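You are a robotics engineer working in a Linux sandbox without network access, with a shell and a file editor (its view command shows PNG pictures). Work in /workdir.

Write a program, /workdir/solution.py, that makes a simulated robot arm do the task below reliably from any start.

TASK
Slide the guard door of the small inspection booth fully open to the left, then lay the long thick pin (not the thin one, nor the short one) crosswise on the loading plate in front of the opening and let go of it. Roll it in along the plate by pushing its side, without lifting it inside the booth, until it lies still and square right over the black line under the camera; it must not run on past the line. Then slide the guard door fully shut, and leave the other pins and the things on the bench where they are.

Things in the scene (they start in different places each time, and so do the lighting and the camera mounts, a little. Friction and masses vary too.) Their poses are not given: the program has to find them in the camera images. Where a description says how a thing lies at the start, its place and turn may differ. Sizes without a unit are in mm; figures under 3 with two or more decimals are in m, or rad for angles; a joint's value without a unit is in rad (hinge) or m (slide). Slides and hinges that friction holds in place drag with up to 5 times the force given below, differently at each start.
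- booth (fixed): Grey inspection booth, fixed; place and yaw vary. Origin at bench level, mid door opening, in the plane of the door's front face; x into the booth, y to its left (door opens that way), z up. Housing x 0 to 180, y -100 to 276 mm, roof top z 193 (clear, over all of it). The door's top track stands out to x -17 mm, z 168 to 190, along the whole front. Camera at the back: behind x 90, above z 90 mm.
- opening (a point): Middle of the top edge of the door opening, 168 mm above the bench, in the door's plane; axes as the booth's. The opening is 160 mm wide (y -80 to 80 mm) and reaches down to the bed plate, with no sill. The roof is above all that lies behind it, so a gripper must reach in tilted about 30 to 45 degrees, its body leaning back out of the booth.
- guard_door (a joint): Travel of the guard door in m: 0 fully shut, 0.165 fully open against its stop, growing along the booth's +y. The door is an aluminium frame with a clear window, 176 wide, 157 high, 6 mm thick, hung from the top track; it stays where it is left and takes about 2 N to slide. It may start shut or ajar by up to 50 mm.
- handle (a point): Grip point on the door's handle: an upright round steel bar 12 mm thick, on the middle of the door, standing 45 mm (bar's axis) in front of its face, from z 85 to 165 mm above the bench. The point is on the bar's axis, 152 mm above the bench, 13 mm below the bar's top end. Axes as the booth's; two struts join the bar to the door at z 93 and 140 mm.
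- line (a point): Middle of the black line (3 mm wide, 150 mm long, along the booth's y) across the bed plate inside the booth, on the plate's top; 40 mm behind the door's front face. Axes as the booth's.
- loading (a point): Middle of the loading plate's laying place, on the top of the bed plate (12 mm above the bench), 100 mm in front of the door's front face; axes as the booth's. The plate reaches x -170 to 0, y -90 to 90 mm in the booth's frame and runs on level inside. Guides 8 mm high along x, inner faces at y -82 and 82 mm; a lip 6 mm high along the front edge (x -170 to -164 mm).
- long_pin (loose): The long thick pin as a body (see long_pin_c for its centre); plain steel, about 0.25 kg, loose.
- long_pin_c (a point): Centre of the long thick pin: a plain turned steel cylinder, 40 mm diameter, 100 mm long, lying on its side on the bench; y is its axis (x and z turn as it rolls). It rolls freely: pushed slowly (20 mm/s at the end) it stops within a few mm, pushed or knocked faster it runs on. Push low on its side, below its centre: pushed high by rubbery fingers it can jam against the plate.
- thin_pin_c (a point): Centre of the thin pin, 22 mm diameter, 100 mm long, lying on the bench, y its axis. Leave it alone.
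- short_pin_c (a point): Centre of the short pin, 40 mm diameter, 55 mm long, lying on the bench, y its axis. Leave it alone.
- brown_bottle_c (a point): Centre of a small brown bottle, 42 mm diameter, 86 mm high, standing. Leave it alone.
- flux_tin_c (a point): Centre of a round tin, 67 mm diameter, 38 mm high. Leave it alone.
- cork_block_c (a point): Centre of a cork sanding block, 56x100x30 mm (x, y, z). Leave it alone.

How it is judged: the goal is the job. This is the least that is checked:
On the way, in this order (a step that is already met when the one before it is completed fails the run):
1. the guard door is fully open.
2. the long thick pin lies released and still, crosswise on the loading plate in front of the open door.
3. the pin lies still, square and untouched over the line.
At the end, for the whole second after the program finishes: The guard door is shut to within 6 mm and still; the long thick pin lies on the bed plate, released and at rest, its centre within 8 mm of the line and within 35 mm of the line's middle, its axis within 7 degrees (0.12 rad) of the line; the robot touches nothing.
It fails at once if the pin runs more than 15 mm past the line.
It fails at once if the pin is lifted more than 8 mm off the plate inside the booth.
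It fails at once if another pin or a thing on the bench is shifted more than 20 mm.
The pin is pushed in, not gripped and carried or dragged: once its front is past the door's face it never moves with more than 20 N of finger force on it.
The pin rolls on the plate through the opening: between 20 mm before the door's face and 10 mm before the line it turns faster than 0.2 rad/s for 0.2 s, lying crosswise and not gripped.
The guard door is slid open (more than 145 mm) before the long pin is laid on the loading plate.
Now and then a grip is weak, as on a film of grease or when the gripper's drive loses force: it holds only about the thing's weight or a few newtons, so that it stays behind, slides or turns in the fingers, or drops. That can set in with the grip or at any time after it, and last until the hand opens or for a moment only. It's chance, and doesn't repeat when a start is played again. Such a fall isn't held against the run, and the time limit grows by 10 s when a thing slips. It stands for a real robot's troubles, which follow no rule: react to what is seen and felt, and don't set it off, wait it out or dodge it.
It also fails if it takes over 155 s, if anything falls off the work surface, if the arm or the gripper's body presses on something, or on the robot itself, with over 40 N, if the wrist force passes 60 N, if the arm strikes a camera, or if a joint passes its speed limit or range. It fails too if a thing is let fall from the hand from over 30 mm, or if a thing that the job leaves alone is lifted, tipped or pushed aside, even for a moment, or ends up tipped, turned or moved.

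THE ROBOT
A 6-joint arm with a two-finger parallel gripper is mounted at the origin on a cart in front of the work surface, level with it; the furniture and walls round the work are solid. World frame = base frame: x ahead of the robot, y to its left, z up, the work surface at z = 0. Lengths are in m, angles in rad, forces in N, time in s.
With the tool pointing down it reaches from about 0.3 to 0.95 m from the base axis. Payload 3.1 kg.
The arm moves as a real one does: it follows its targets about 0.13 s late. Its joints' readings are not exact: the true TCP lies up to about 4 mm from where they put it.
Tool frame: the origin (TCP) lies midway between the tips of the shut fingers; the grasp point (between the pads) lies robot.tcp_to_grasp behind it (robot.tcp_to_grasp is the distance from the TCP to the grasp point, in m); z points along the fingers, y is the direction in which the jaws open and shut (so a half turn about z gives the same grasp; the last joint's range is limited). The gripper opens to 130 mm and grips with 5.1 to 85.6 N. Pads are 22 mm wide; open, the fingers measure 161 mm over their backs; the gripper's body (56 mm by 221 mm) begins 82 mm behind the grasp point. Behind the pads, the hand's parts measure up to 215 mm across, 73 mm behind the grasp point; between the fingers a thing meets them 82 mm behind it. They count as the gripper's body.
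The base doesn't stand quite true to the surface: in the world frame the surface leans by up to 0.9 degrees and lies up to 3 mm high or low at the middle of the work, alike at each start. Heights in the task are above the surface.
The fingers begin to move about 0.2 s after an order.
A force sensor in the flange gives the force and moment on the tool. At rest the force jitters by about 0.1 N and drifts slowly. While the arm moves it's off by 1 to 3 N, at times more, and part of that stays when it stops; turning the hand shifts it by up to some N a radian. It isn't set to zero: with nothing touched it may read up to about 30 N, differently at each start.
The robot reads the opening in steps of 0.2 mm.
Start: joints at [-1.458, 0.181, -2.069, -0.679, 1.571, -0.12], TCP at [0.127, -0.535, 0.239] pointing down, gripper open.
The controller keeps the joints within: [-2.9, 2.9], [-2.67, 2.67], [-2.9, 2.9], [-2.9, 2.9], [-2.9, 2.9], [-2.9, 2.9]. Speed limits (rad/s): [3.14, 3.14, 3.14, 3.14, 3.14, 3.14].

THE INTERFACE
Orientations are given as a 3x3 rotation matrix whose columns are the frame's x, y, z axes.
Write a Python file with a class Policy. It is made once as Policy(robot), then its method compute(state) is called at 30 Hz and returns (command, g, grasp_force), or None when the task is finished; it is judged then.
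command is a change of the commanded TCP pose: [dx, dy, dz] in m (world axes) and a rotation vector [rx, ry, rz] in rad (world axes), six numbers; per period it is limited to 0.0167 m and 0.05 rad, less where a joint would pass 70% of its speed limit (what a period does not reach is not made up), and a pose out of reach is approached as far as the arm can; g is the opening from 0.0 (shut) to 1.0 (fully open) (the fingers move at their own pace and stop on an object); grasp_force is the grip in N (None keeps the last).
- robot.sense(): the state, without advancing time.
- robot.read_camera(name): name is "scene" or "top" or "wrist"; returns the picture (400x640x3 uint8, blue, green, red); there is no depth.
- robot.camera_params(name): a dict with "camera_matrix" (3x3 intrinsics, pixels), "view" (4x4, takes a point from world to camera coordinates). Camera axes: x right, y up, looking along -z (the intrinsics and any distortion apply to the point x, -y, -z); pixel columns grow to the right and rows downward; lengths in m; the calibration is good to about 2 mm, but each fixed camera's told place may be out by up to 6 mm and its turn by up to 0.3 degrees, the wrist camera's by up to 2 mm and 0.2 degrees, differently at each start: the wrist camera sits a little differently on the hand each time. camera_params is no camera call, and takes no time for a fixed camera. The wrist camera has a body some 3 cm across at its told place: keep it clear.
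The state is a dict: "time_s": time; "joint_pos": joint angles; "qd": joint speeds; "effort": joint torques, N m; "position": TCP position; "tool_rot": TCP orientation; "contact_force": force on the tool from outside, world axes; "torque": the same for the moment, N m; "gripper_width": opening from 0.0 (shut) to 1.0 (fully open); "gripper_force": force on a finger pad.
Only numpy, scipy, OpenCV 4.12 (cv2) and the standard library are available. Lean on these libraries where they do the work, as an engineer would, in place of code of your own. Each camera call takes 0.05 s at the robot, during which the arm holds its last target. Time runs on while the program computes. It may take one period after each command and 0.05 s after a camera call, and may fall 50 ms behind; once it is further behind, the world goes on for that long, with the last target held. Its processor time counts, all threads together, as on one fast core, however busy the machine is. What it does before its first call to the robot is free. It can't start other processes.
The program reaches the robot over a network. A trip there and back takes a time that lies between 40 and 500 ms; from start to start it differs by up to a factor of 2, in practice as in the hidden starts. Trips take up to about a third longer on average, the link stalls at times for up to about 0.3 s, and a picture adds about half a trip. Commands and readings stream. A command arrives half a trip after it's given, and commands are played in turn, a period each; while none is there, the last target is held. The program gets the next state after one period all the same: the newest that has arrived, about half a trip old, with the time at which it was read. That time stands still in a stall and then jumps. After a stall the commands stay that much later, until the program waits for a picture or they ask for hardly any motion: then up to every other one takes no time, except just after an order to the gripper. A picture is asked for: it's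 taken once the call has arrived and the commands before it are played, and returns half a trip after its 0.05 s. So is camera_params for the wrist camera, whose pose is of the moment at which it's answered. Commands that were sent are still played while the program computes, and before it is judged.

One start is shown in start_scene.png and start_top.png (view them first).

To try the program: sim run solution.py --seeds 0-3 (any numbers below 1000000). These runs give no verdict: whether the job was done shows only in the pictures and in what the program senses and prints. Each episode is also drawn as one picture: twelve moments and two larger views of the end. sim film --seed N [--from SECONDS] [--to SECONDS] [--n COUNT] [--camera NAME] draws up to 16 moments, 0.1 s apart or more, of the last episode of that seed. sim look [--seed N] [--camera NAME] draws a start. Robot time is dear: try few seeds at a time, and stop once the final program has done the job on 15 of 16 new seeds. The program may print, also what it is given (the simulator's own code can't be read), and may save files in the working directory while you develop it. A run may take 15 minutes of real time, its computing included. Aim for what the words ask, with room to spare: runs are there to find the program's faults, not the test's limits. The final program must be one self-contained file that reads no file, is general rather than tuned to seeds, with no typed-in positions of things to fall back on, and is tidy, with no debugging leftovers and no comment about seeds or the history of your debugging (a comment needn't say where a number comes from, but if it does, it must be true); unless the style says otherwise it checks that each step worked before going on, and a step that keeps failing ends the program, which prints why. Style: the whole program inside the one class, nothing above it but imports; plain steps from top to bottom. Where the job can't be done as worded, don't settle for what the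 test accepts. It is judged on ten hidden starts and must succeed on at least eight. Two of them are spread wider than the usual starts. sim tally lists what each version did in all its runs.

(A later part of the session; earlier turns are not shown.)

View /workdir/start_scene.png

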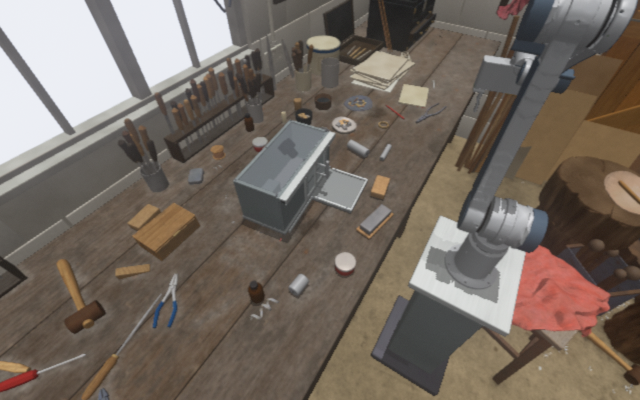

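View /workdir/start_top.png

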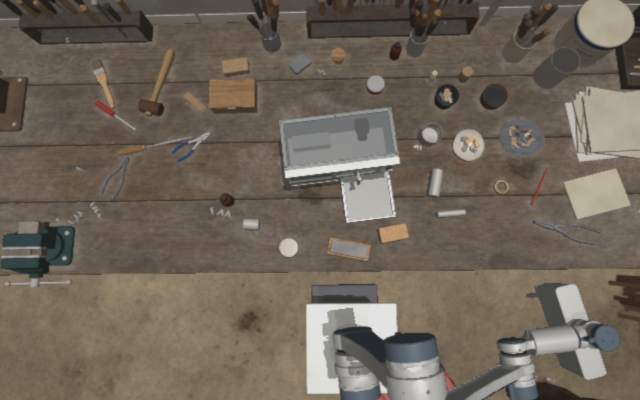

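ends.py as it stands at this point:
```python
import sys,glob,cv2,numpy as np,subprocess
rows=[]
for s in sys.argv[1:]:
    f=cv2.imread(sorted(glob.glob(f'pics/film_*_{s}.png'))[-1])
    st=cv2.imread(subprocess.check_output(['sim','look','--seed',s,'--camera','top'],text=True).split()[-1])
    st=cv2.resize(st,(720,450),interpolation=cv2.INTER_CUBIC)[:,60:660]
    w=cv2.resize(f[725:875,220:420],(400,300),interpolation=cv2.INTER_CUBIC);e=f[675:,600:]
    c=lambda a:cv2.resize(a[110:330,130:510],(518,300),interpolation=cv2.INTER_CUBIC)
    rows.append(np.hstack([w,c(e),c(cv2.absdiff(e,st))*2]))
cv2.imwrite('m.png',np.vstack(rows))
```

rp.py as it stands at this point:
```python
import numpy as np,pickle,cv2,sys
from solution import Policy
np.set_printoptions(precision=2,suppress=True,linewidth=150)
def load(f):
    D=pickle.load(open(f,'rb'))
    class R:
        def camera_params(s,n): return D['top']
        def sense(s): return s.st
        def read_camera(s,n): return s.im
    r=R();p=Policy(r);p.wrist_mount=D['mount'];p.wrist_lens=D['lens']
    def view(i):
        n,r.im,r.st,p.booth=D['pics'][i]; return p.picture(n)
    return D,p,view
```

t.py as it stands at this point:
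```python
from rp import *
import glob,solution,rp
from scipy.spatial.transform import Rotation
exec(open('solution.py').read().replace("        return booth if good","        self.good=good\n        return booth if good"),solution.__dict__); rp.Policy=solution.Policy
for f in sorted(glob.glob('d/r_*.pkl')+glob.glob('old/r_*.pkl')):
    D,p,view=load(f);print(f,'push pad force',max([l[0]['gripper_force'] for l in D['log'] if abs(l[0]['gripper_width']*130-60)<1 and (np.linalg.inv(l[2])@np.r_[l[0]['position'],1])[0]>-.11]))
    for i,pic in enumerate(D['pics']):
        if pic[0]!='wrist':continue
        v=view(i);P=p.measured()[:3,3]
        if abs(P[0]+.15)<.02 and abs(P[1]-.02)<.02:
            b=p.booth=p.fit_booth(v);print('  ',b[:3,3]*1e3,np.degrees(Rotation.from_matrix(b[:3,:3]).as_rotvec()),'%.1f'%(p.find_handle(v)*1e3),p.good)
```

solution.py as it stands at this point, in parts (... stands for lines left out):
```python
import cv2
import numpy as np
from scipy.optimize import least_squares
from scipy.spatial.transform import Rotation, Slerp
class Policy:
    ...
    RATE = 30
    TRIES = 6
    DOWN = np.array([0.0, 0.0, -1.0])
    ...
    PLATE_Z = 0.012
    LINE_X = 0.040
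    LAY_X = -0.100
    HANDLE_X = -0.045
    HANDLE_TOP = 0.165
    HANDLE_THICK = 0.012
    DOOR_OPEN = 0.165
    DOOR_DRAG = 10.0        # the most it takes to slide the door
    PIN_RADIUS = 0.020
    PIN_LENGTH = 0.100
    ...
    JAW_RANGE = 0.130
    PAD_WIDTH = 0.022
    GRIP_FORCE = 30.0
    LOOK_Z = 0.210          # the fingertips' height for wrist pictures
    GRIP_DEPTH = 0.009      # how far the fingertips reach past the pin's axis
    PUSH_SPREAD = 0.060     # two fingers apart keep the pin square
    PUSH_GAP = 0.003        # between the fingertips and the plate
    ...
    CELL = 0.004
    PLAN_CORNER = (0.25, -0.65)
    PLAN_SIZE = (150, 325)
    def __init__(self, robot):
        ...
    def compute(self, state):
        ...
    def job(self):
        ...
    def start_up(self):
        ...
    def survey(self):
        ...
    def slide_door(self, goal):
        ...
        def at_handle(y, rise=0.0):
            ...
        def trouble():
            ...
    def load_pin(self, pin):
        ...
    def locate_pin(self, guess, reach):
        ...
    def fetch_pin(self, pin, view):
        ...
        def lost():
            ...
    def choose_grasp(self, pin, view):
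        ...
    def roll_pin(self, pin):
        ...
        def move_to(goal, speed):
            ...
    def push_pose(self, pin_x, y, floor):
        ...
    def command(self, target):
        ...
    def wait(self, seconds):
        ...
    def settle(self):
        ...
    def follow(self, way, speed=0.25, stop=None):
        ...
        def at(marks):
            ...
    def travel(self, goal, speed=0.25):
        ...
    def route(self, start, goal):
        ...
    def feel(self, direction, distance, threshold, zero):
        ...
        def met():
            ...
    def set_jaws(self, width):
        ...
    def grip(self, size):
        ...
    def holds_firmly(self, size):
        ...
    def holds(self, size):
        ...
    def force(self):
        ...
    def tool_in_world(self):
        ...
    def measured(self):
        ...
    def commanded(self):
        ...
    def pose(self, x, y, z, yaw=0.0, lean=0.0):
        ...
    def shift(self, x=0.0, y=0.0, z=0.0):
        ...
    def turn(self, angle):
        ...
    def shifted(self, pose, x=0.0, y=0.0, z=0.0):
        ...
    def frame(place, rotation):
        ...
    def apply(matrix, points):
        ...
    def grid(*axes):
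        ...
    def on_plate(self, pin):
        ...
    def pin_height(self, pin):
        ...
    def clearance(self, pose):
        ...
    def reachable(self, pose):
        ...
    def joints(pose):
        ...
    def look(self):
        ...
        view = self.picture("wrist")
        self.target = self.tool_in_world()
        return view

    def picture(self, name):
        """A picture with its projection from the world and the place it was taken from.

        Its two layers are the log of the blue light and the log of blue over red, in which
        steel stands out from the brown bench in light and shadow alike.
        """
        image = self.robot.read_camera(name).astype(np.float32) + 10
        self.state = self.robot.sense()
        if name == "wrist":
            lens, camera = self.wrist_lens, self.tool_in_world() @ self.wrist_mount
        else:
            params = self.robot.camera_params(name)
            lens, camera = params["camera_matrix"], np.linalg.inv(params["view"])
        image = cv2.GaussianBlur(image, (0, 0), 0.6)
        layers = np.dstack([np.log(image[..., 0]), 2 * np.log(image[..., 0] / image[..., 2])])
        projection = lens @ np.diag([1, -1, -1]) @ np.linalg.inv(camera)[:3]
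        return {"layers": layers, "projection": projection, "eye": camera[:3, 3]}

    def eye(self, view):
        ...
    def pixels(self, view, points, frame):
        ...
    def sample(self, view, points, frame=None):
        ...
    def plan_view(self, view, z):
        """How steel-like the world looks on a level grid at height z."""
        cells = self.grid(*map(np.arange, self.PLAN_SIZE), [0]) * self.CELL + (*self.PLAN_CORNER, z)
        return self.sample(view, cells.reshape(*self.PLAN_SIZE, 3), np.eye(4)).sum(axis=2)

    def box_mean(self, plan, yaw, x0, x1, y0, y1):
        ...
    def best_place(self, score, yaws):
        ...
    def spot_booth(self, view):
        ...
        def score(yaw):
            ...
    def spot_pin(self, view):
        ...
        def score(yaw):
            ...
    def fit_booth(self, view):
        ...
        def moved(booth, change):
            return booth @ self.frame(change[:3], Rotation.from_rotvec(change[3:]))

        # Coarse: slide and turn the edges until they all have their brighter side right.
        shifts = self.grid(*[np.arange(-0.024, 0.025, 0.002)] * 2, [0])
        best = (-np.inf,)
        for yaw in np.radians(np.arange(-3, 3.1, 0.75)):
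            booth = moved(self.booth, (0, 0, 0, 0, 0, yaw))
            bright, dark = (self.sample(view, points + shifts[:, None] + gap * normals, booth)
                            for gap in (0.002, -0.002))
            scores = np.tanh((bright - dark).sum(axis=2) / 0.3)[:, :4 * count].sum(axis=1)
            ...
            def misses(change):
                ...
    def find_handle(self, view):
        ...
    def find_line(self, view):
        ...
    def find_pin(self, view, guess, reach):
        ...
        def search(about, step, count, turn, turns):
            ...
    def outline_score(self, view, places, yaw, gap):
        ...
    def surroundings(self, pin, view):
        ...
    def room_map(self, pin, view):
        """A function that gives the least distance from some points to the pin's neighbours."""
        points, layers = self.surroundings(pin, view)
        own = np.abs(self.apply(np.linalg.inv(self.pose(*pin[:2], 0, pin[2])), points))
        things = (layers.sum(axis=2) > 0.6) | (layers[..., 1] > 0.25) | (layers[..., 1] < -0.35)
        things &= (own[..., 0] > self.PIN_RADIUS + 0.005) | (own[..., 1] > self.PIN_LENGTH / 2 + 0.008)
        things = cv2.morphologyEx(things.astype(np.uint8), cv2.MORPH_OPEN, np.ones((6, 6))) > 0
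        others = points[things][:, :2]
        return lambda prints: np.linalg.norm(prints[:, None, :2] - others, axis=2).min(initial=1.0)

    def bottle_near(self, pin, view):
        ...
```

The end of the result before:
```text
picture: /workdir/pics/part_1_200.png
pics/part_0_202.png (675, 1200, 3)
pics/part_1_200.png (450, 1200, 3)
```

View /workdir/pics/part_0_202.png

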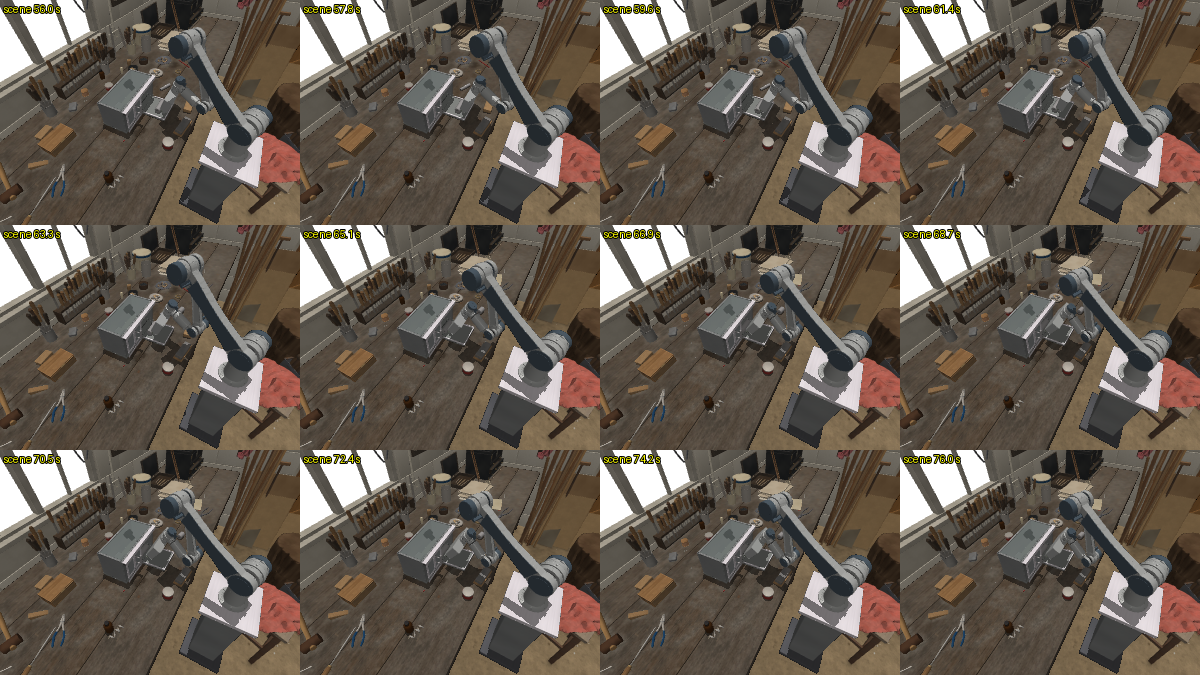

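```bash
cd /workdir; cat > ends.py <<'E'
import sys,glob,cv2,numpy as np,subprocess
rows=[]
for s in sys.argv[1:]:
    f=cv2.imread(sorted(glob.glob(f'pics/film_*_{s}.png'))[-1])
    t=cv2.imread(subprocess.check_output(['sim','film','--seed',s,'--n','2','--camera','top'],text=True).split()[-1])
    w=cv2.resize(f[725:875,220:420],(400,300),interpolation=cv2.INTER_CUBIC);st,e=t[:,:600],t[:,600:]
    c=lambda a:cv2.resize(a[110:330,130:510],(518,300),interpolation=cv2.INTER_CUBIC)
    d=cv2.absdiff(e,st)
    rows.append(np.hstack([w,c(e),c(cv2.add(d,cv2.add(d,d)))]))
cv2.imwrite('m.png',np.vstack(rows))
E
python3 ends.py 200 201 202 203; f=$(sim film --seed 202 --from 72.5 --to 74.5 --n 2 | awk '{print $2}'); python3 -c "
import cv2,numpy as np
a=cv2.imread('$f');cv2.imwrite('m2.png',cv2.resize(a[140:300,860:1060],None,fx=6,fy=6,interpolation=cv2.INTER_CUBIC))"
```

View /workdir/m.png

View /workdir/m2.png

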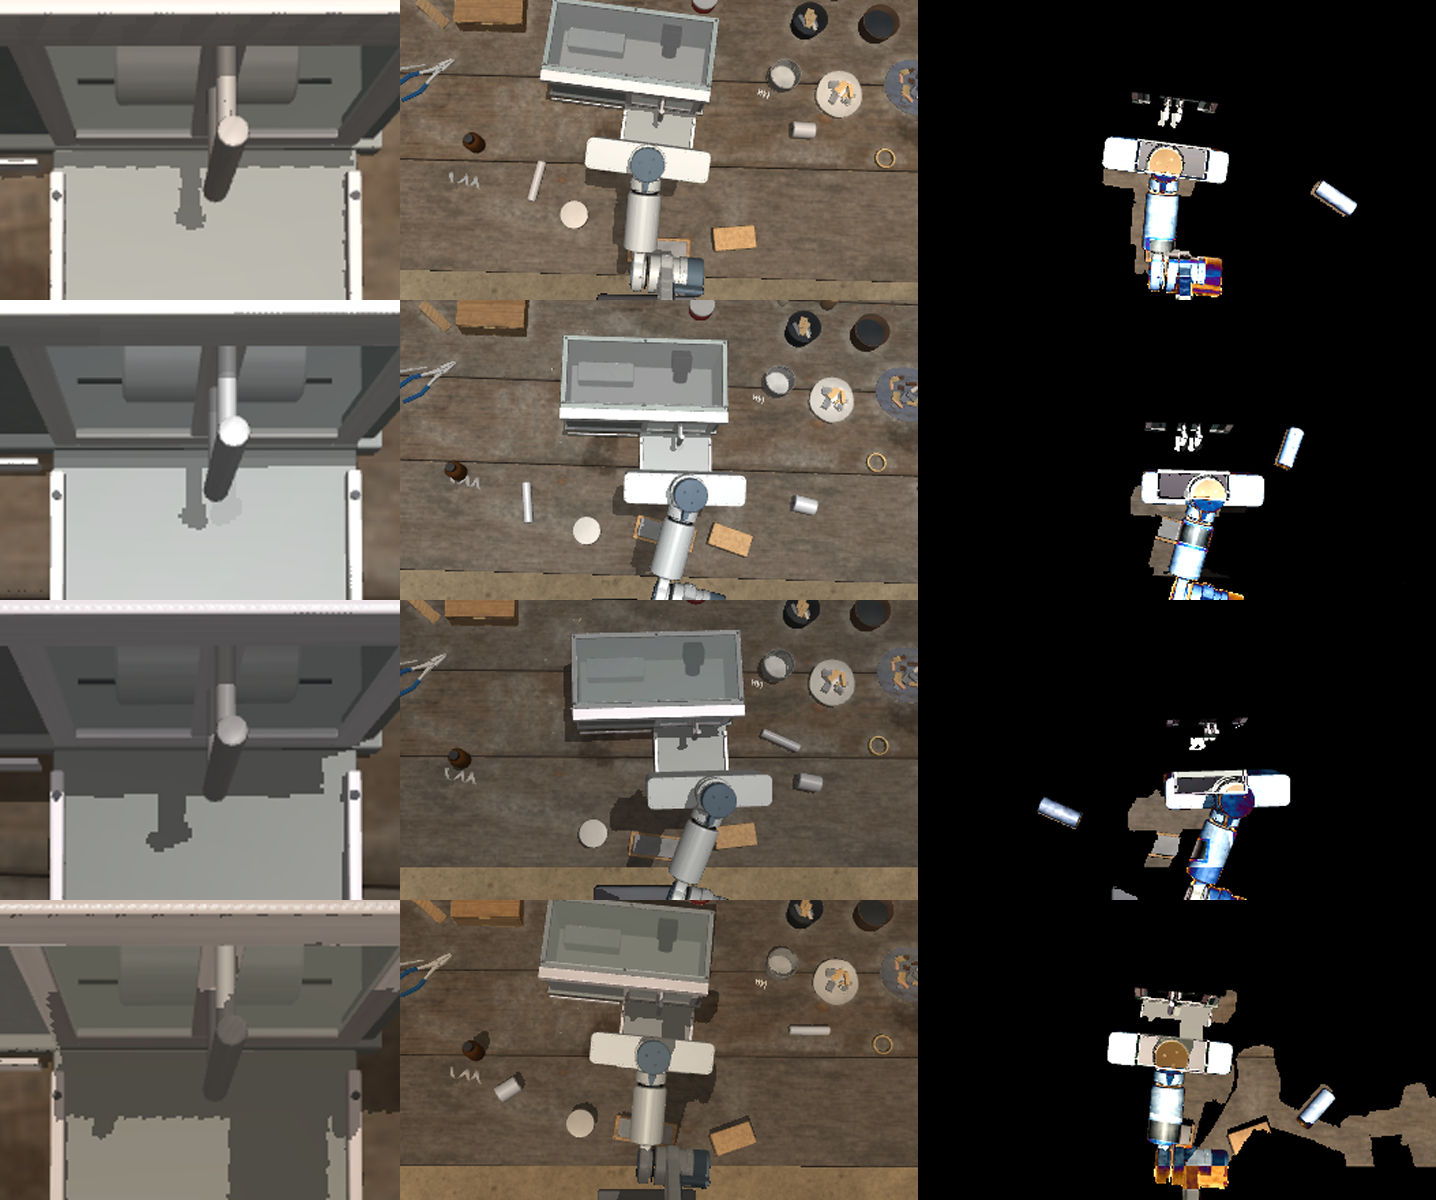

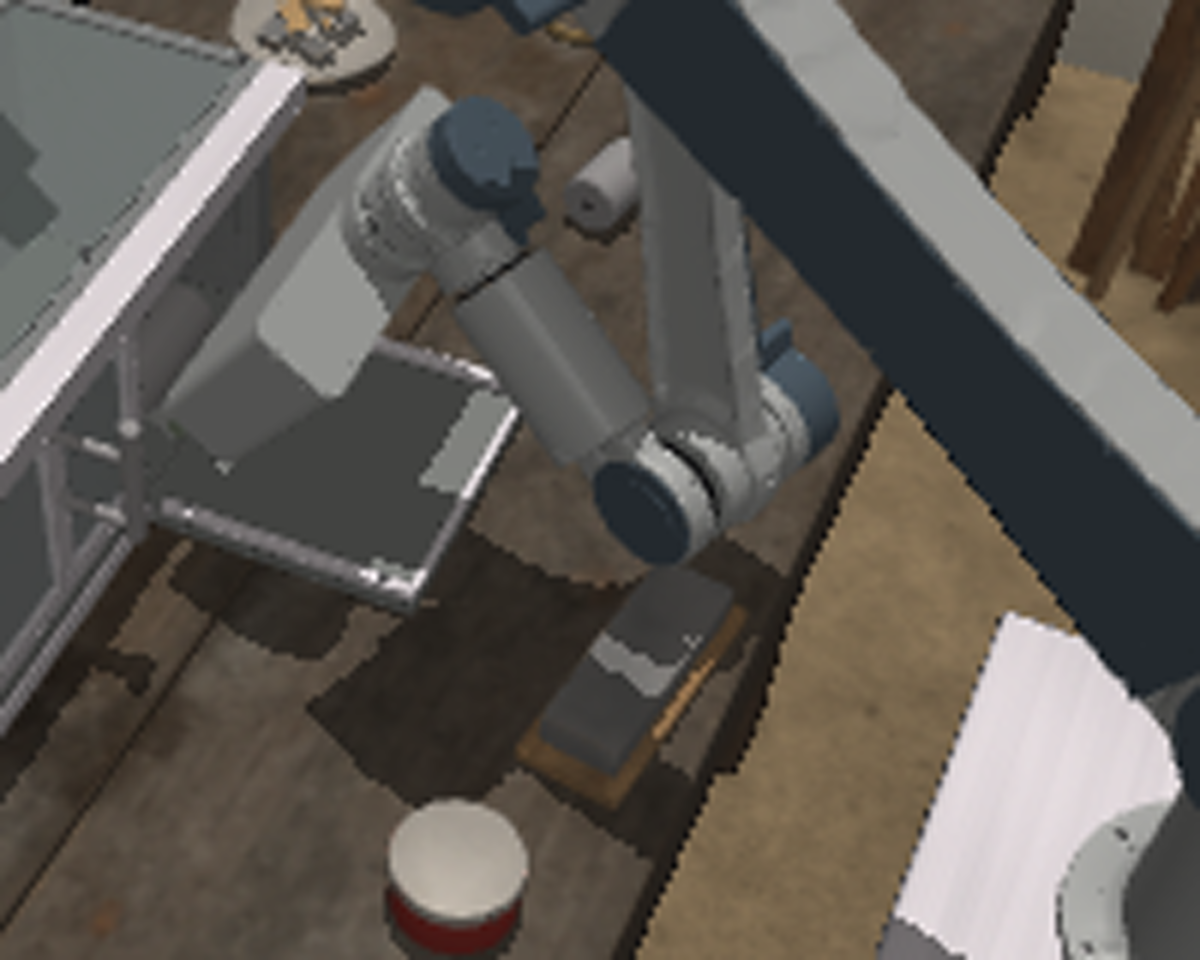

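```bash
cd /workdir; sim run solution.py --seeds 204-209; python3 ends.py 204 205 206 207 208 209
```

View /workdir/m.png

```text
seed 204: stopped at 48.36 s: the force at the wrist passed 60 N (48.36 s, 2.08 s of it while the program computed)
  peaks (forces smoothed over 0.04 s; joint_speed as a share of its limit): {'wrist_N': 61.86, 'joint_speed': 0.35}
seed 205: ran (60.67 s, 2.06 s of it while the program computed)
  peaks (forces smoothed over 0.04 s; joint_speed as a share of its limit): {'wrist_N': 1.93, 'joint_speed': 0.34}
  printed:
    The door stands at 76 mm: sliding it again.
    The door stands at 77 mm: sliding it again.
    The door stands at 76 mm: sliding it again.
    The door stands at 77 mm: sliding it again.
    The door stands at 76 mm: sliding it again.
    The door stands at 77 mm: sliding it again.
    Stopped: the door does not reach its stop
seed 206: ran (95.47 s, 2.5 s of it while the program computed)
  peaks (forces smoothed over 0.04 s; joint_speed as a share of its limit): {'wrist_N': 31.89, 'joint_speed': 0.33}
  printed:
    Done: the pin lies over the line and the door is shut.
seed 207: ran (89.07 s, 2.52 s of it while the program computed)
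  peaks (forces smoothed over 0.04 s; joint_speed as a share of its limit): {'wrist_N': 27.67, 'joint_speed': 0.35}
  printed:
    Done: the pin lies over the line and the door is shut.
seed 208: ran (89.71 s, 2.54 s of it while the program computed)
  peaks (forces smoothed over 0.04 s; joint_speed as a share of its limit): {'wrist_N': 33.36, 'joint_speed': 0.34}
  printed:
    Done: the pin lies over the line and the door is shut.
seed 209: ran (91.8 s, 2.56 s of it while the program computed)
  peaks (forces smoothed over 0.04 s; joint_speed as a share of its limit): {'wrist_N': 30.45, 'joint_speed': 0.35}
  printed:
    Done: the pin lies over the line and the door is shut.
seed 204 drawn, picture: /workdir/pics/film_24_204.png
seed 205 drawn, picture: /workdir/pics/film_24_205.png
seed 206 drawn, picture: /workdir/pics/film_24_206.png
seed 207 drawn, picture: /workdir/pics/film_24_207.png
seed 208 drawn, picture: /workdir/pics/film_24_208.png
seed 209 drawn, picture: /workdir/pics/film_24_209.png
6 run
```

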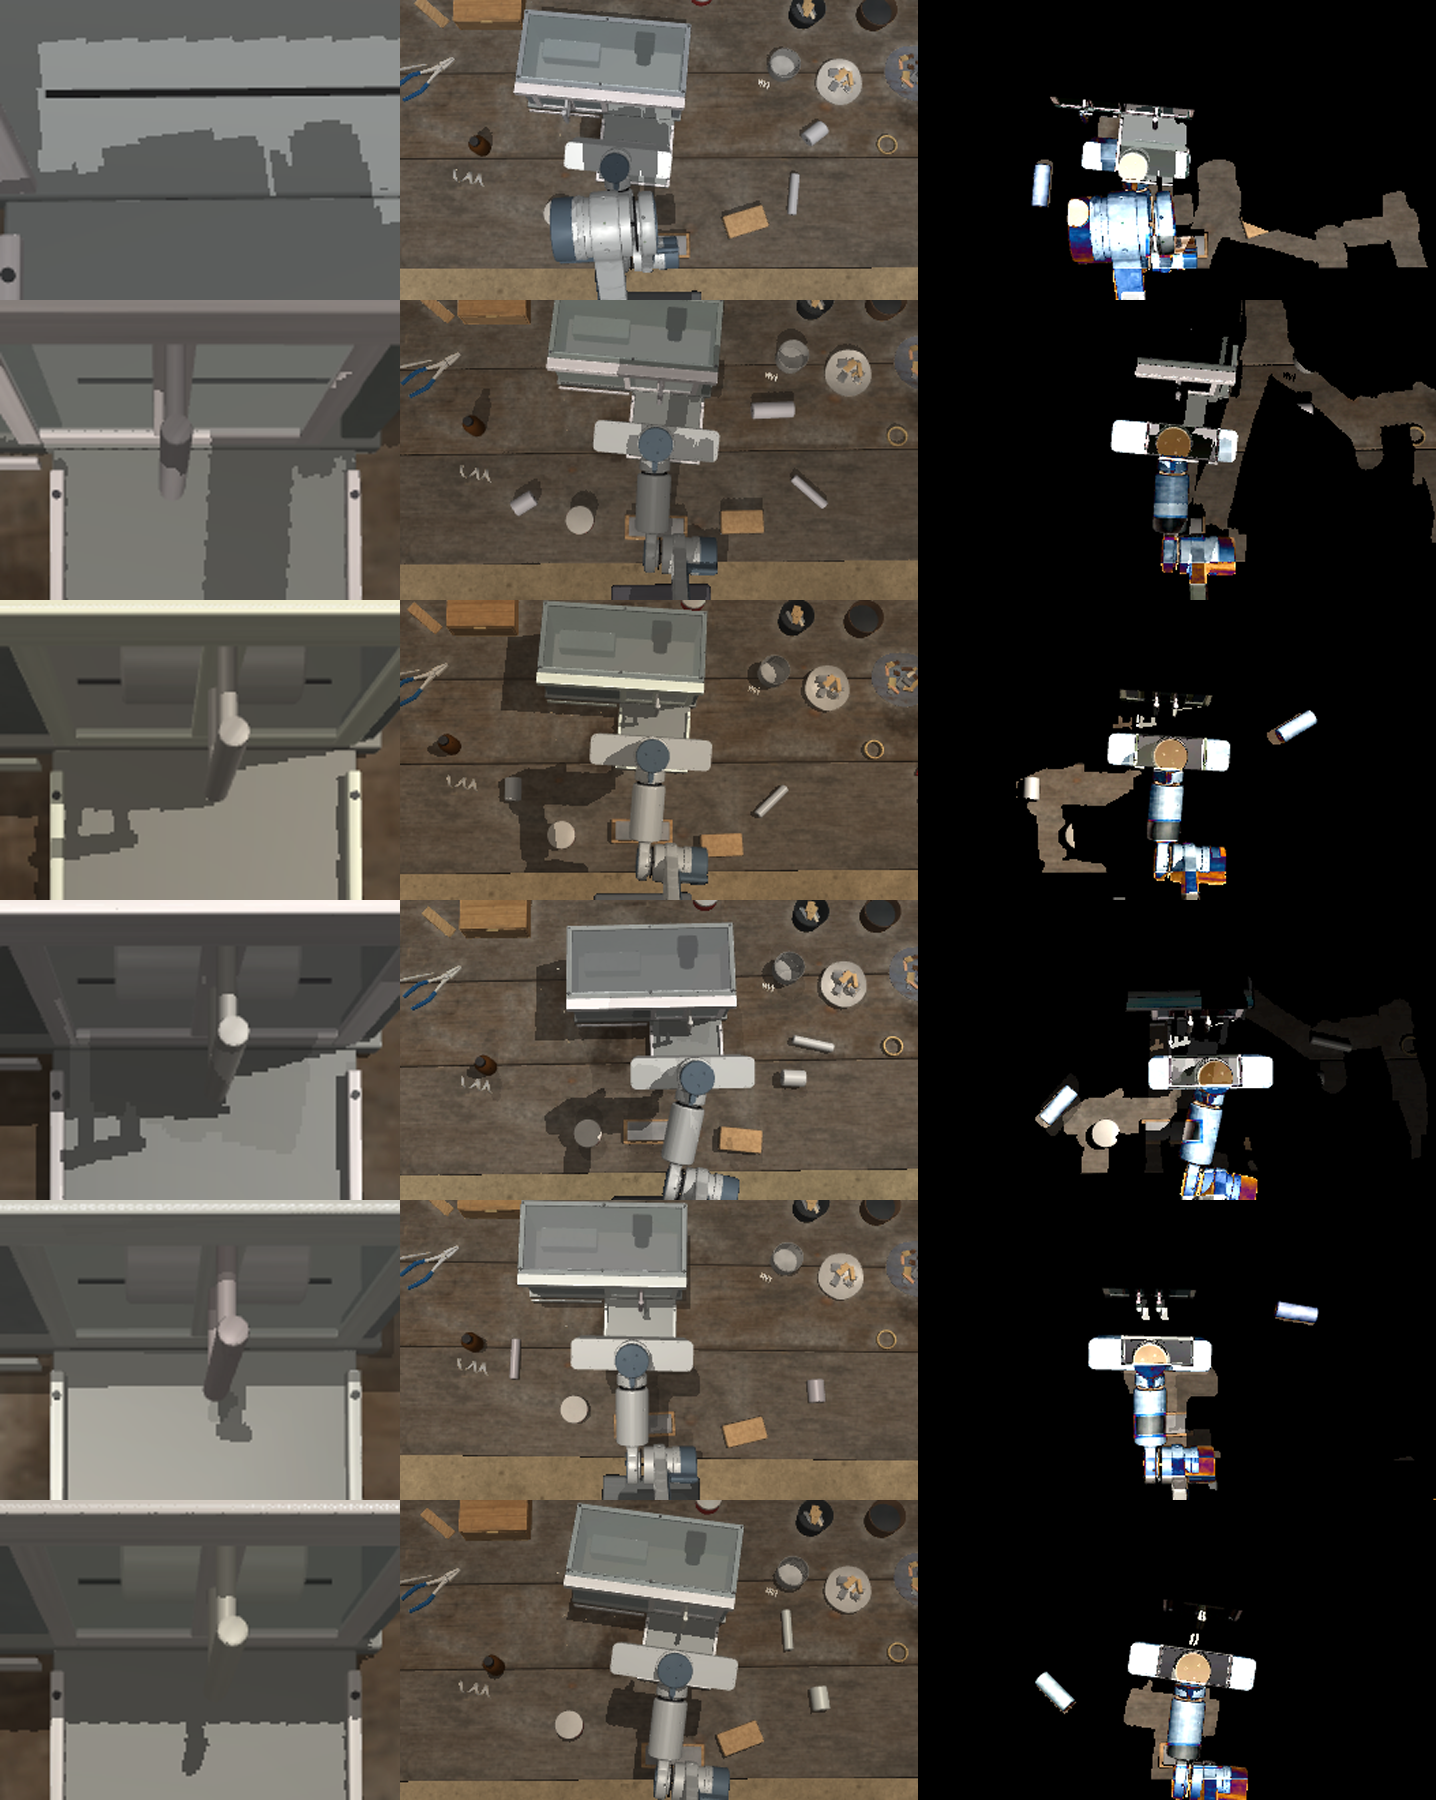

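```bash
cd /workdir; sim film --seed 204 --from 36 --to 48.3 --n 12 --camera wrist
```

View /workdir/pics/film_24_204.png

```text
picture: /workdir/pics/part_13_204.png
```

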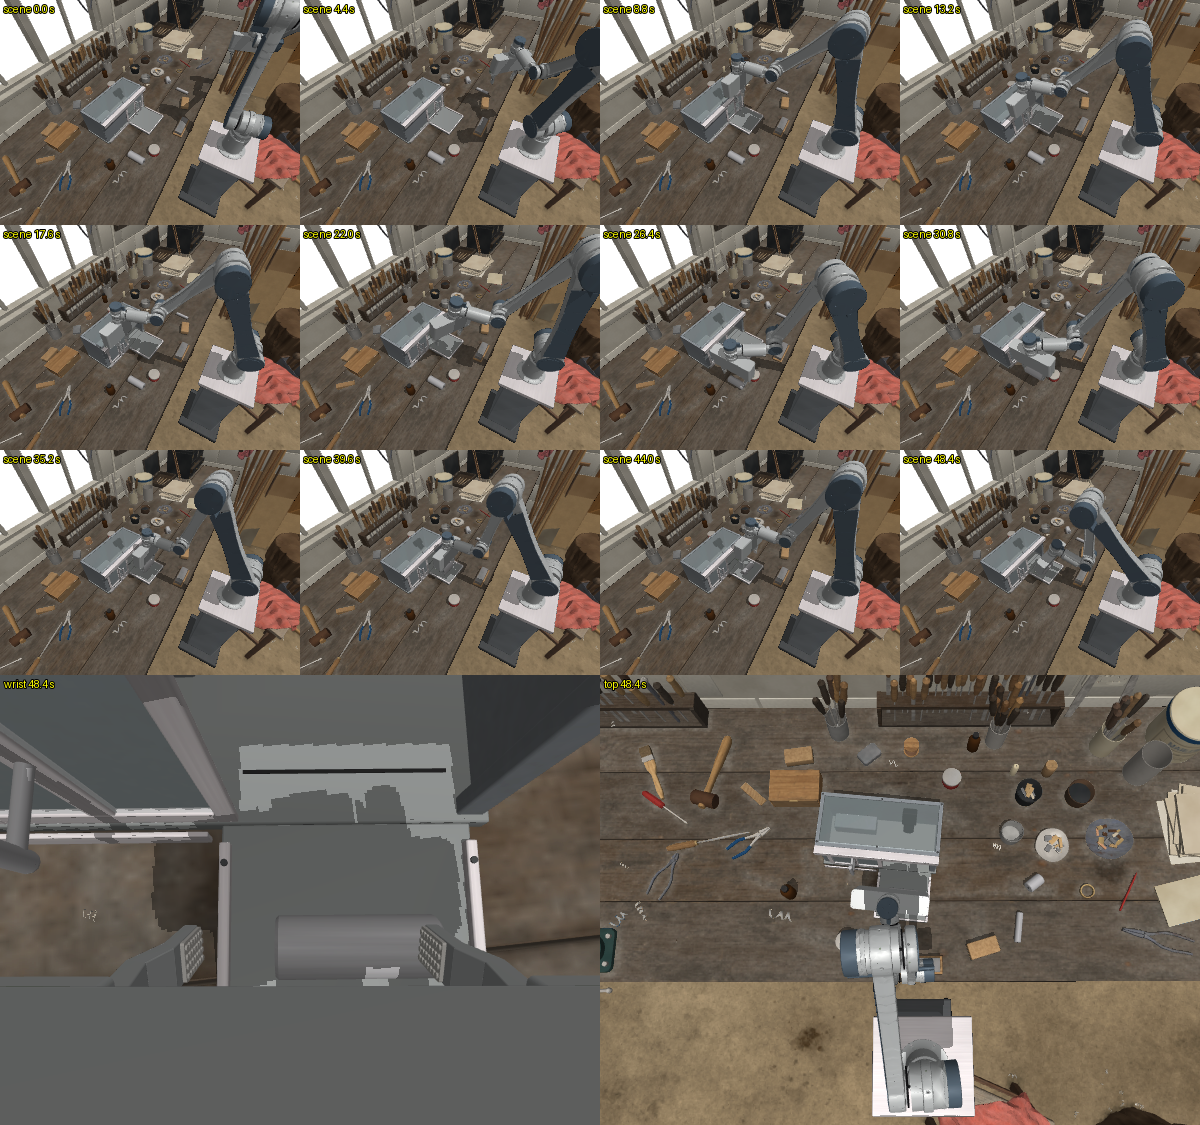

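```bash
cd /workdir; cat > short.txt <<'E'
Spyed=Policy
class Policy(Spyed):
    def job(s):
        s.start_up(); view=s.picture("top"); s.booth=s.spot_booth(view); pin=s.spot_pin(view)
        if not FULL:
            yield from s.survey(); return
        yield from s.slide_door(s.DOOR_OPEN)
        pin,view=yield from s.locate_pin(pin,.03)
        pin,laid=yield from s.fetch_pin(pin,view)
        yield from s.locate_pin(pin,.03)
E
(cat solution.py wrap.txt short.txt; echo FULL=0) > dev.py; sim run dev.py --seeds 205
(cat solution.py wrap.txt short.txt; echo FULL=1) > dev.py; sim run dev.py --seeds 204
```

```text
seed 205: ran (8.85 s, 1.46 s of it while the program computed)
  peaks (forces smoothed over 0.04 s; joint_speed as a share of its limit): {'wrist_N': 1.37, 'joint_speed': 0.2}
  printed:
    7.2 booth (array([678.9,  -1.5,   0.9]), array([  7.7,   3.3, -57.5]))
    7.2 door 78.0
    7.2 d/r_21698.pkl lag 0.49
seed 205 drawn, picture: /workdir/pics/film_25_205.png
1 run
seed 204: ran (47.15 s, 2.12 s of it while the program computed)
  peaks (forces smoothed over 0.04 s; joint_speed as a share of its limit): {'wrist_N': 27.22, 'joint_speed': 0.35}
  printed:
    6.8 booth (array([635.3,  56.3,  -1.2]), array([  6.2,   4.6, -52.4]))
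    6.8 door 0.4
    10.6 grip True 11.2 mm 30.0 N
    15.8 feel [-44.6 165.4 143.5] peak 18.4
    20.6 booth (array([635.2,  55.6,  -1.7]), array([  6.3,   6.1, -52.8]))
    20.6 door 165.6
    24.2 pin (array([-198.9,  266.1,  -87.4]), '0.59')
    24.2 grasp 0.1 clear 0.070 lean 0 bottle True
    28.0 grip True 99.6 mm 30.0 N
    40.8 feel [-99.7   0.   24.2] peak 20.5
    45.3 booth (array([635.3,  56.3,  -1.2]), array([  4.5,   4.8, -52.5]))
    45.3 door 165.2
    45.3 pin (array([-99. ,  28.6,  -0.2]), '0.65')
    45.3 d/r_12481.pkl lag 0.38
seed 204 drawn, picture: /workdir/pics/film_26_204.png
1 run
```

```bash
cd /workdir; cat > t.py <<'E'
from rp import *
A=pickle.load(open('d/r_21698.pkl','rb'))['pics'][1][1];B=pickle.load(open('d/r_12481.pkl','rb'))['pics'][4][1]
rows=[]
for im in(A[50:250,240:440],B[50:250,240:440]):
    l=np.log(cv2.GaussianBlur(im.astype(np.float32)+10,(0,0),.6));c=l[...,0]-l[...,2];c2=l[...,1]-(l[...,0]+l[...,2])/2
    g=lambda a:cv2.cvtColor(a.clip(0,255).astype(np.uint8),cv2.COLOR_GRAY2BGR)
    rows.append(np.hstack([cv2.convertScaleAbs(im,alpha=1.6,beta=-50),g(128+1500*(c-np.median(c[100:150,60:140]))),g(128+1500*(c2-np.median(c2[100:150,60:140])))]))
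cv2.imwrite('m.png',cv2.resize(np.vstack(rows),None,fx=3.2,fy=3.2,interpolation=cv2.INTER_CUBIC))
E
python3 t.py
```

View /workdir/m.png

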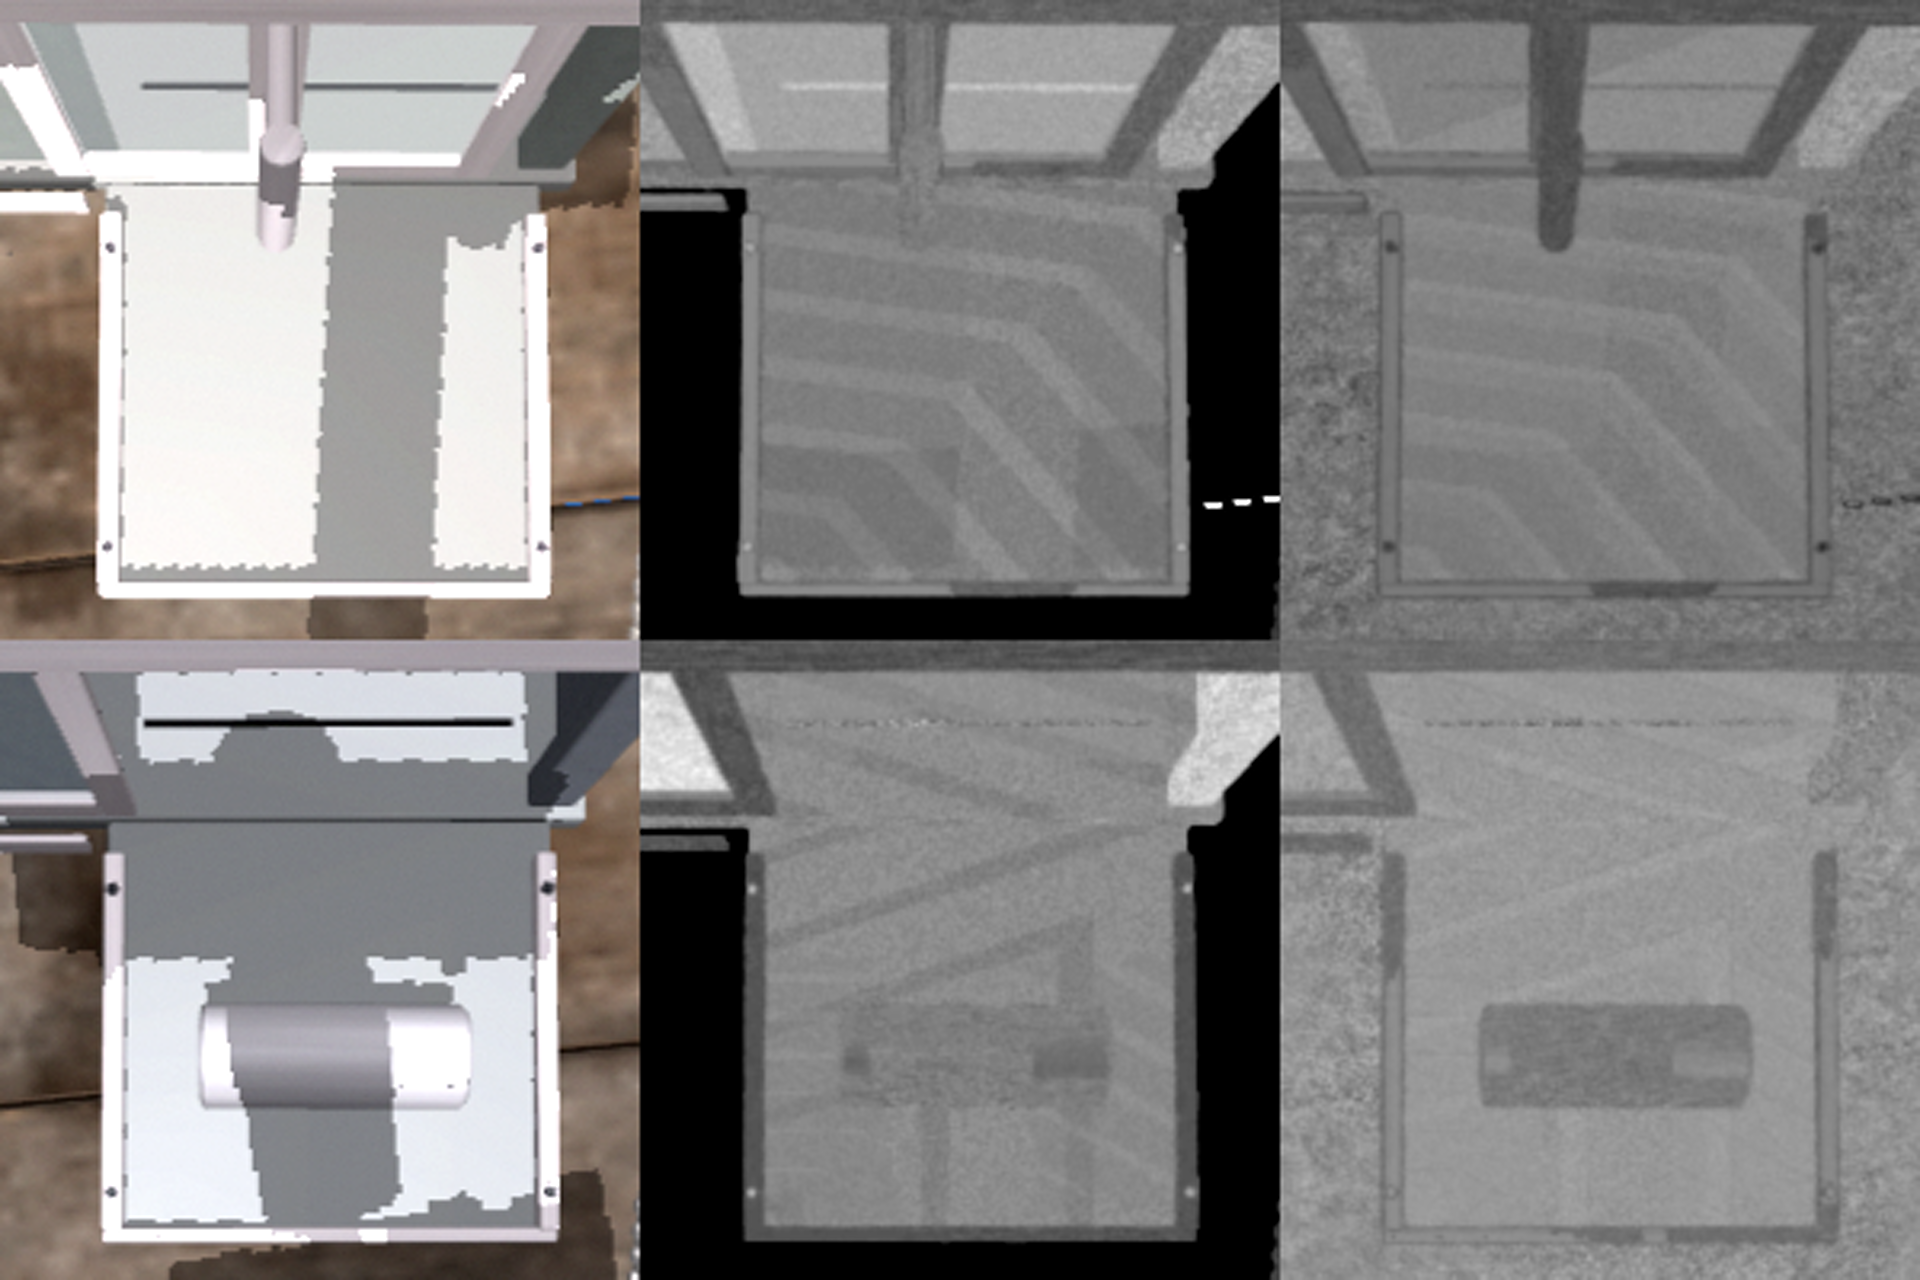

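```bash
cd /workdir; cat > t.py <<'E'
from rp import *
out=[]
for f,i,q in(('old/r_27173.pkl',1,.0068),('old/r_11294.pkl',1,.047),('old/r_11294.pkl',2,.165)):
    D,p,view=load(f);v=view(i);p.booth=p.fit_booth(v)
    ys=np.arange(.12,-.12,-.0005);zs=np.arange(.17,.0,-.001)
    P=p.grid([0],q+ys,zs).reshape(len(ys),len(zs),3).transpose(1,0,2)
    L=np.exp(p.sample(v,P)[...,0]);out.append(L)
    pr=L[100:130].mean(0);g=np.abs(np.gradient(pr));print([(round(ys[k]*1e3,1),round(float(g[k]),1)) for k in range(1,len(g)-1) if g[k]>=g[k-1] and g[k]>g[k+1] and g[k]>1])
cv2.imwrite('m.png',cv2.resize(np.vstack(out).clip(0,255).astype(np.uint8),None,fx=2.5,fy=2.5))
E
python3 t.py
```

View /workdir/m.png

```text
[(np.float64(88.5), 4.4), (np.float64(72.5), 3.8), (np.float64(9.5), 3.5), (np.float64(-0.5), 14.7), (np.float64(-15.5), 13.1), (np.float64(-71.0), 3.0), (np.float64(-87.5), 3.9)]
[(np.float64(87.5), 3.6), (np.float64(70.5), 1.4), (np.float64(32.0), 2.6), (np.float64(17.0), 8.6), (np.float64(14.0), 5.4), (np.float64(9.5), 7.3), (np.float64(1.0), 21.1), (np.float64(-9.5), 2.0), (np.float64(-73.5), 1.5), (np.float64(-115.5), 2.5)]
[(np.float64(88.0), 2.5), (np.float64(81.0), 3.6), (np.float64(77.5), 3.5), (np.float64(73.0), 2.9), (np.float64(72.0), 2.9), (np.float64(60.5), 7.1), (np.float64(55.0), 4.8), (np.float64(40.0), 5.1), (np.float64(25.5), 1.3), (np.float64(13.0), 1.3), (np.float64(-13.0), 1.4)]
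```

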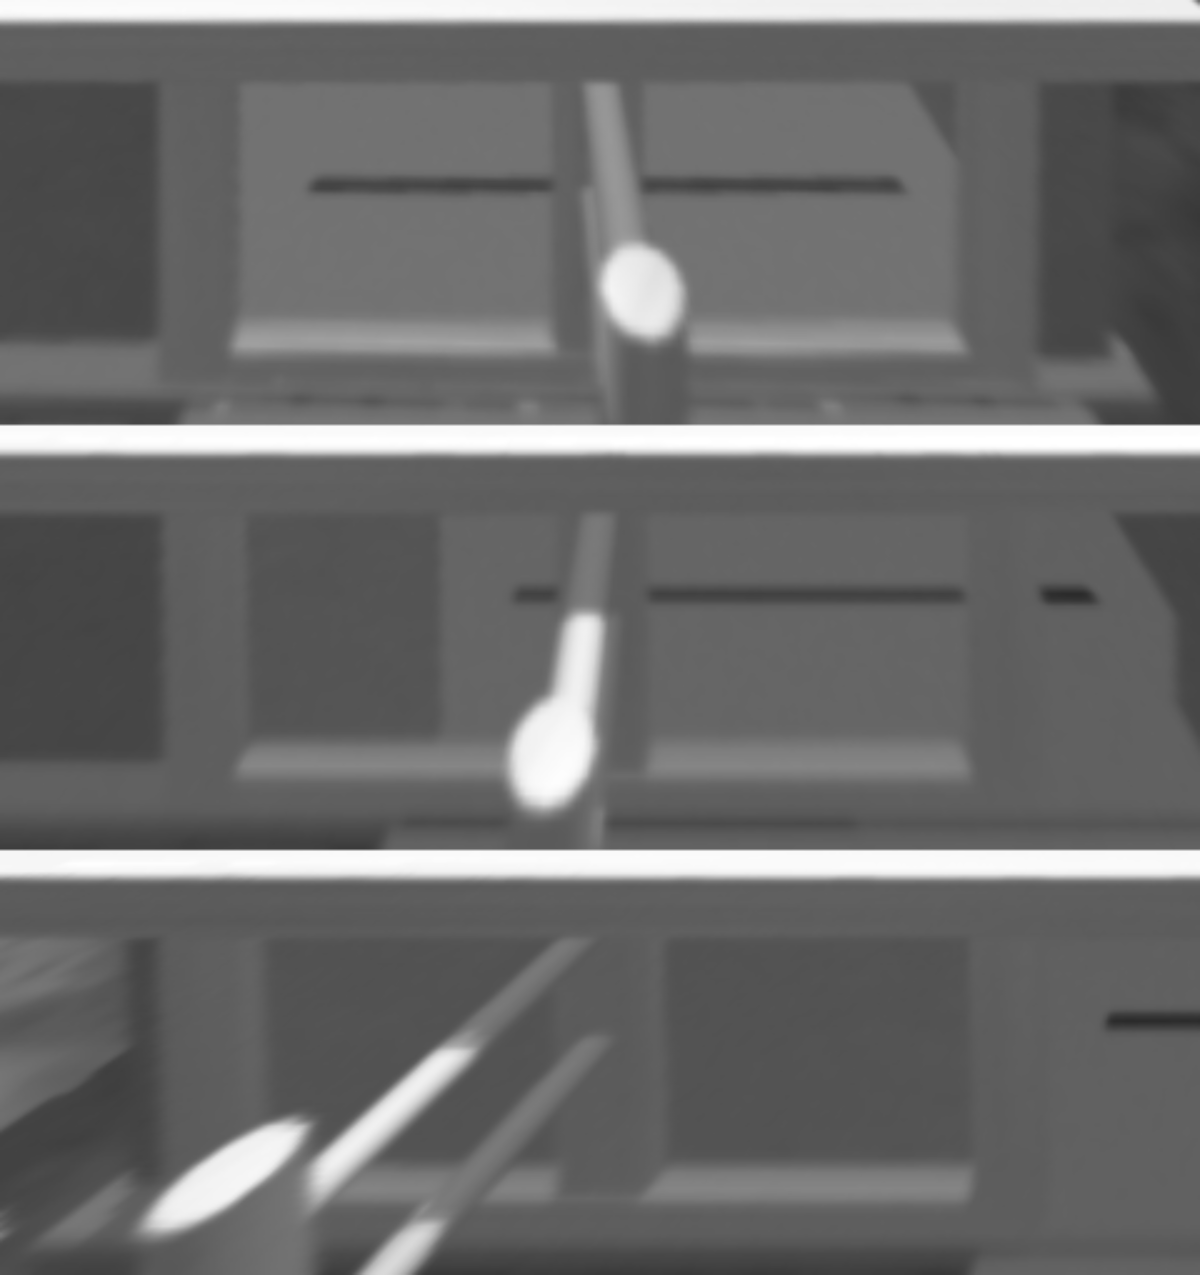

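```bash
cd /workdir; cp solution.py v1.py; python3 - <<'E'
s=open('solution.py').read()
def between(a,b,new):
    global s
    i=s.index(a); j=s.index(b,i); s=s[:i]+new+s[j:]
def rep(a,b):
    global s
    assert a in s,a; s=s.replace(a,b)
rep("""        Its two layers are the log of the blue light and the log of blue over red, in which
        steel stands out from the brown bench in light and shadow alike.""","""        Its layers are the log of the blue light and two tints that shadows leave alone: blue
        against red, in which steel stands out from the brown bench, and green against both.""")
rep("""        image = cv2.GaussianBlur(image, (0, 0), 0.6)
        layers = np.dstack([np.log(image[..., 0]), 2 * np.log(image[..., 0] / image[..., 2])])""","""        blue, green, red = cv2.split(np.log(cv2.GaussianBlur(image, (0, 0), 0.6)))
        layers = np.dstack([blue, 2 * (blue - red), 2 * green - blue - red])""")
rep("np.eye(4)).sum(axis=2)","np.eye(4))[..., :2].sum(axis=2)")
rep("(bright - dark).sum(axis=2)","(bright - dark)[..., :2].sum(axis=2)")
rep("layers.sum(axis=2) > 0.6","layers[..., :2].sum(axis=2) > 0.6")
open('solution.py','w').write(s)
E
cat > ds.py <<'E'
from rp import *
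import glob
def shade(im,rng):
    m=np.zeros(im.shape[:2],np.uint8)
    for k in range(rng.integers(1,4)):
        ang=rng.choice([0,0,rng.uniform(0,180)])+rng.normal()*3
        b=cv2.boxPoints(((rng.uniform(200,440),rng.uniform(70,240)),(rng.uniform(25,200),rng.uniform(25,120)),ang))
        cv2.fillConvexPoly(m,b.astype(np.int32),1)
    f=np.where(m>0,rng.uniform(.6,.8),1.)[...,None]
    return (im*f+rng.normal(size=im.shape)*.5*(m>0)[...,None]).round().clip(0,255).astype(np.uint8)
def items():
    for f in sorted(glob.glob('d/r_*.pkl')+glob.glob('old/r_*.pkl')):
        D,p,view=load(f)
        for i,pic in enumerate(D['pics']):
            if pic[0]!='wrist':continue
            v=view(i);P=p.measured()[:3,3];kind='survey' if abs(P[0]+.15)<.02 and abs(P[1]-.02)<.02 else 'push' if P[2]<.04 else 'bench'
            B=p.fit_booth(v) if kind=='survey' else pic[3]
            def mk(seed,p=p,pic=pic,B=B):
                p.robot.im=pic[1] if seed==0 else shade(pic[1],np.random.default_rng(seed));p.robot.st=pic[2];p.booth=B;return p.picture('wrist')
            t=pic[2]['time_s'];ev=[e[1] for e in D['ev'] if abs(D['log'][min(e[0],len(D['log'])-1)][0]['time_s']-t)<.01]
            yield f,i,kind,p,mk,ev
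E
cat > th.py <<'E'
from ds import *
def handle(self,view,grain,tint,door):
        xs, ys = self.HANDLE_X + np.arange(-0.002, 0.0021, 0.001), np.arange(-0.008, 0.173, 0.0005)
        tops = self.grid(xs, ys, [self.HANDLE_TOP])[:, None]
        side = np.cross(self.eye(view) - tops, self.DOWN); side /= np.linalg.norm(side, axis=2, keepdims=True)
        run=np.linspace(0,1,4,endpoint=False)[:,None];pieces=[]
        for k in range(8):
            a=(k+run)*np.pi/4;out=np.c_[np.cos(a),np.sin(a),0*a];pieces.append((tops+.006*out,.0008*out))
        for s in(1,-1):
            for k in range(4):pieces.append((tops+(.008+.017*(k+run))*self.DOWN+s*.006*side,.0009*side))
            for y in door:
                for k in range(2):pieces.append((tops*(0,1,0)+(0,s*y,.125)+.04*(k+run)*self.DOWN,np.array([0,.0015,0])))
        ch=np.array([(self.sample(view,P+d)-self.sample(view,P-d)).mean(1) for P,d in pieces])
        c=np.linalg.norm(ch*(1,tint,tint),axis=2)
        scores=np.exp(np.log(c/(c+grain)+.02).mean(0))
        return tops[:,0,1],scores
I=[x for x in items() if x[2]=='survey']
V=[]
for n,(f,i,kind,p,mk,ev) in enumerate(I):
    q=p.find_handle(mk(0))
    if '21698' in f:q=.0255
    for s in range(3):V.append((p,mk,0 if s==0 else n*10+s,q,f))
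for prm in((.15,1,()),(.08,3,()),(.08,3,(.088,)),(.08,3,(.088,.072)),(.04,3,(.088,.072)),(.15,3,(.088,.072)),(.15,5,(.088,.072))):
    R=[]
    for p,mk,s,q,f in V:
        y,sc=handle(p,mk(s),*prm);t=abs(y-q)<.004;R.append((sc[t].max(),sc[~t].max(),(y[t][sc[t].argmax()]-q)*1e3,s==0))
        if '21698' in f and s==0:print('   205',R[-1])
    R=np.array(R);r=R[:,0]/R[:,1];print(prm,len(R),'min true',R[:,0].min().round(2),'ratio',np.percentile(r,[0,2,10,50]),'real',r[R[:,3]>0].min().round(2),'err',np.percentile(R[:,2],[0,50,100]))
E
python3 th.py
```

```text
   205 (np.float64(0.5305379689131916), np.float64(0.47213607870377), np.float64(-3.9999999999999725), True)
(0.15, 1, ()) 162 min true 0.43 ratio [1.12 1.22 1.45 1.64] real 1.12 err [-4.  -0.1  0.7]
   205 (np.float64(0.7110979681552276), np.float64(0.6659642001276539), np.float64(-3.9999999999999725), True)
(0.08, 3, ()) 162 min true 0.64 ratio [1.07 1.1  1.24 1.33] real 1.07 err [-4.   -0.05  0.7 ]
   205 (np.float64(0.7311581990726954), np.float64(0.6975044933268209), np.float64(-3.9999999999999725), True)
(0.08, 3, (0.088,)) 162 min true 0.66 ratio [1.05 1.2  1.31 1.4 ] real 1.05 err [-4.  -0.2  0.4]
   205 (np.float64(0.7399323663216592), np.float64(0.7138889617524542), np.float64(-3.9999999999999725), True)
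(0.08, 3, (0.088, 0.072)) 162 min true 0.66 ratio [1.03 1.22 1.37 1.51] real 1.04 err [-4.  -0.6  0.5]
   205 (np.float64(0.8521963110368949), np.float64(0.8330163417330624), np.float64(-3.9999999999999725), True)
(0.04, 3, (0.088, 0.072)) 162 min true 0.79 ratio [1.02 1.14 1.23 1.33] real 1.02 err [-4.  -0.6  0.5]
   205 (np.float64(0.6066679564132093), np.float64(0.5775094283813005), np.float64(-3.9999999999999725), True)
(0.15, 3, (0.088, 0.072)) 162 min true 0.52 ratio [1.05 1.32 1.51 1.71] real 1.05 err [-4.   -0.55  0.5 ]
   205 (np.float64(0.6573475452654656), np.float64(0.6326442359273043), np.float64(-3.9999999999999725), True)
(0.15, 5, (0.088, 0.072)) 162 min true 0.55 ratio [1.03 1.17 1.45 1.57] real 1.04 err [-4.  -0.4  0.5]
```

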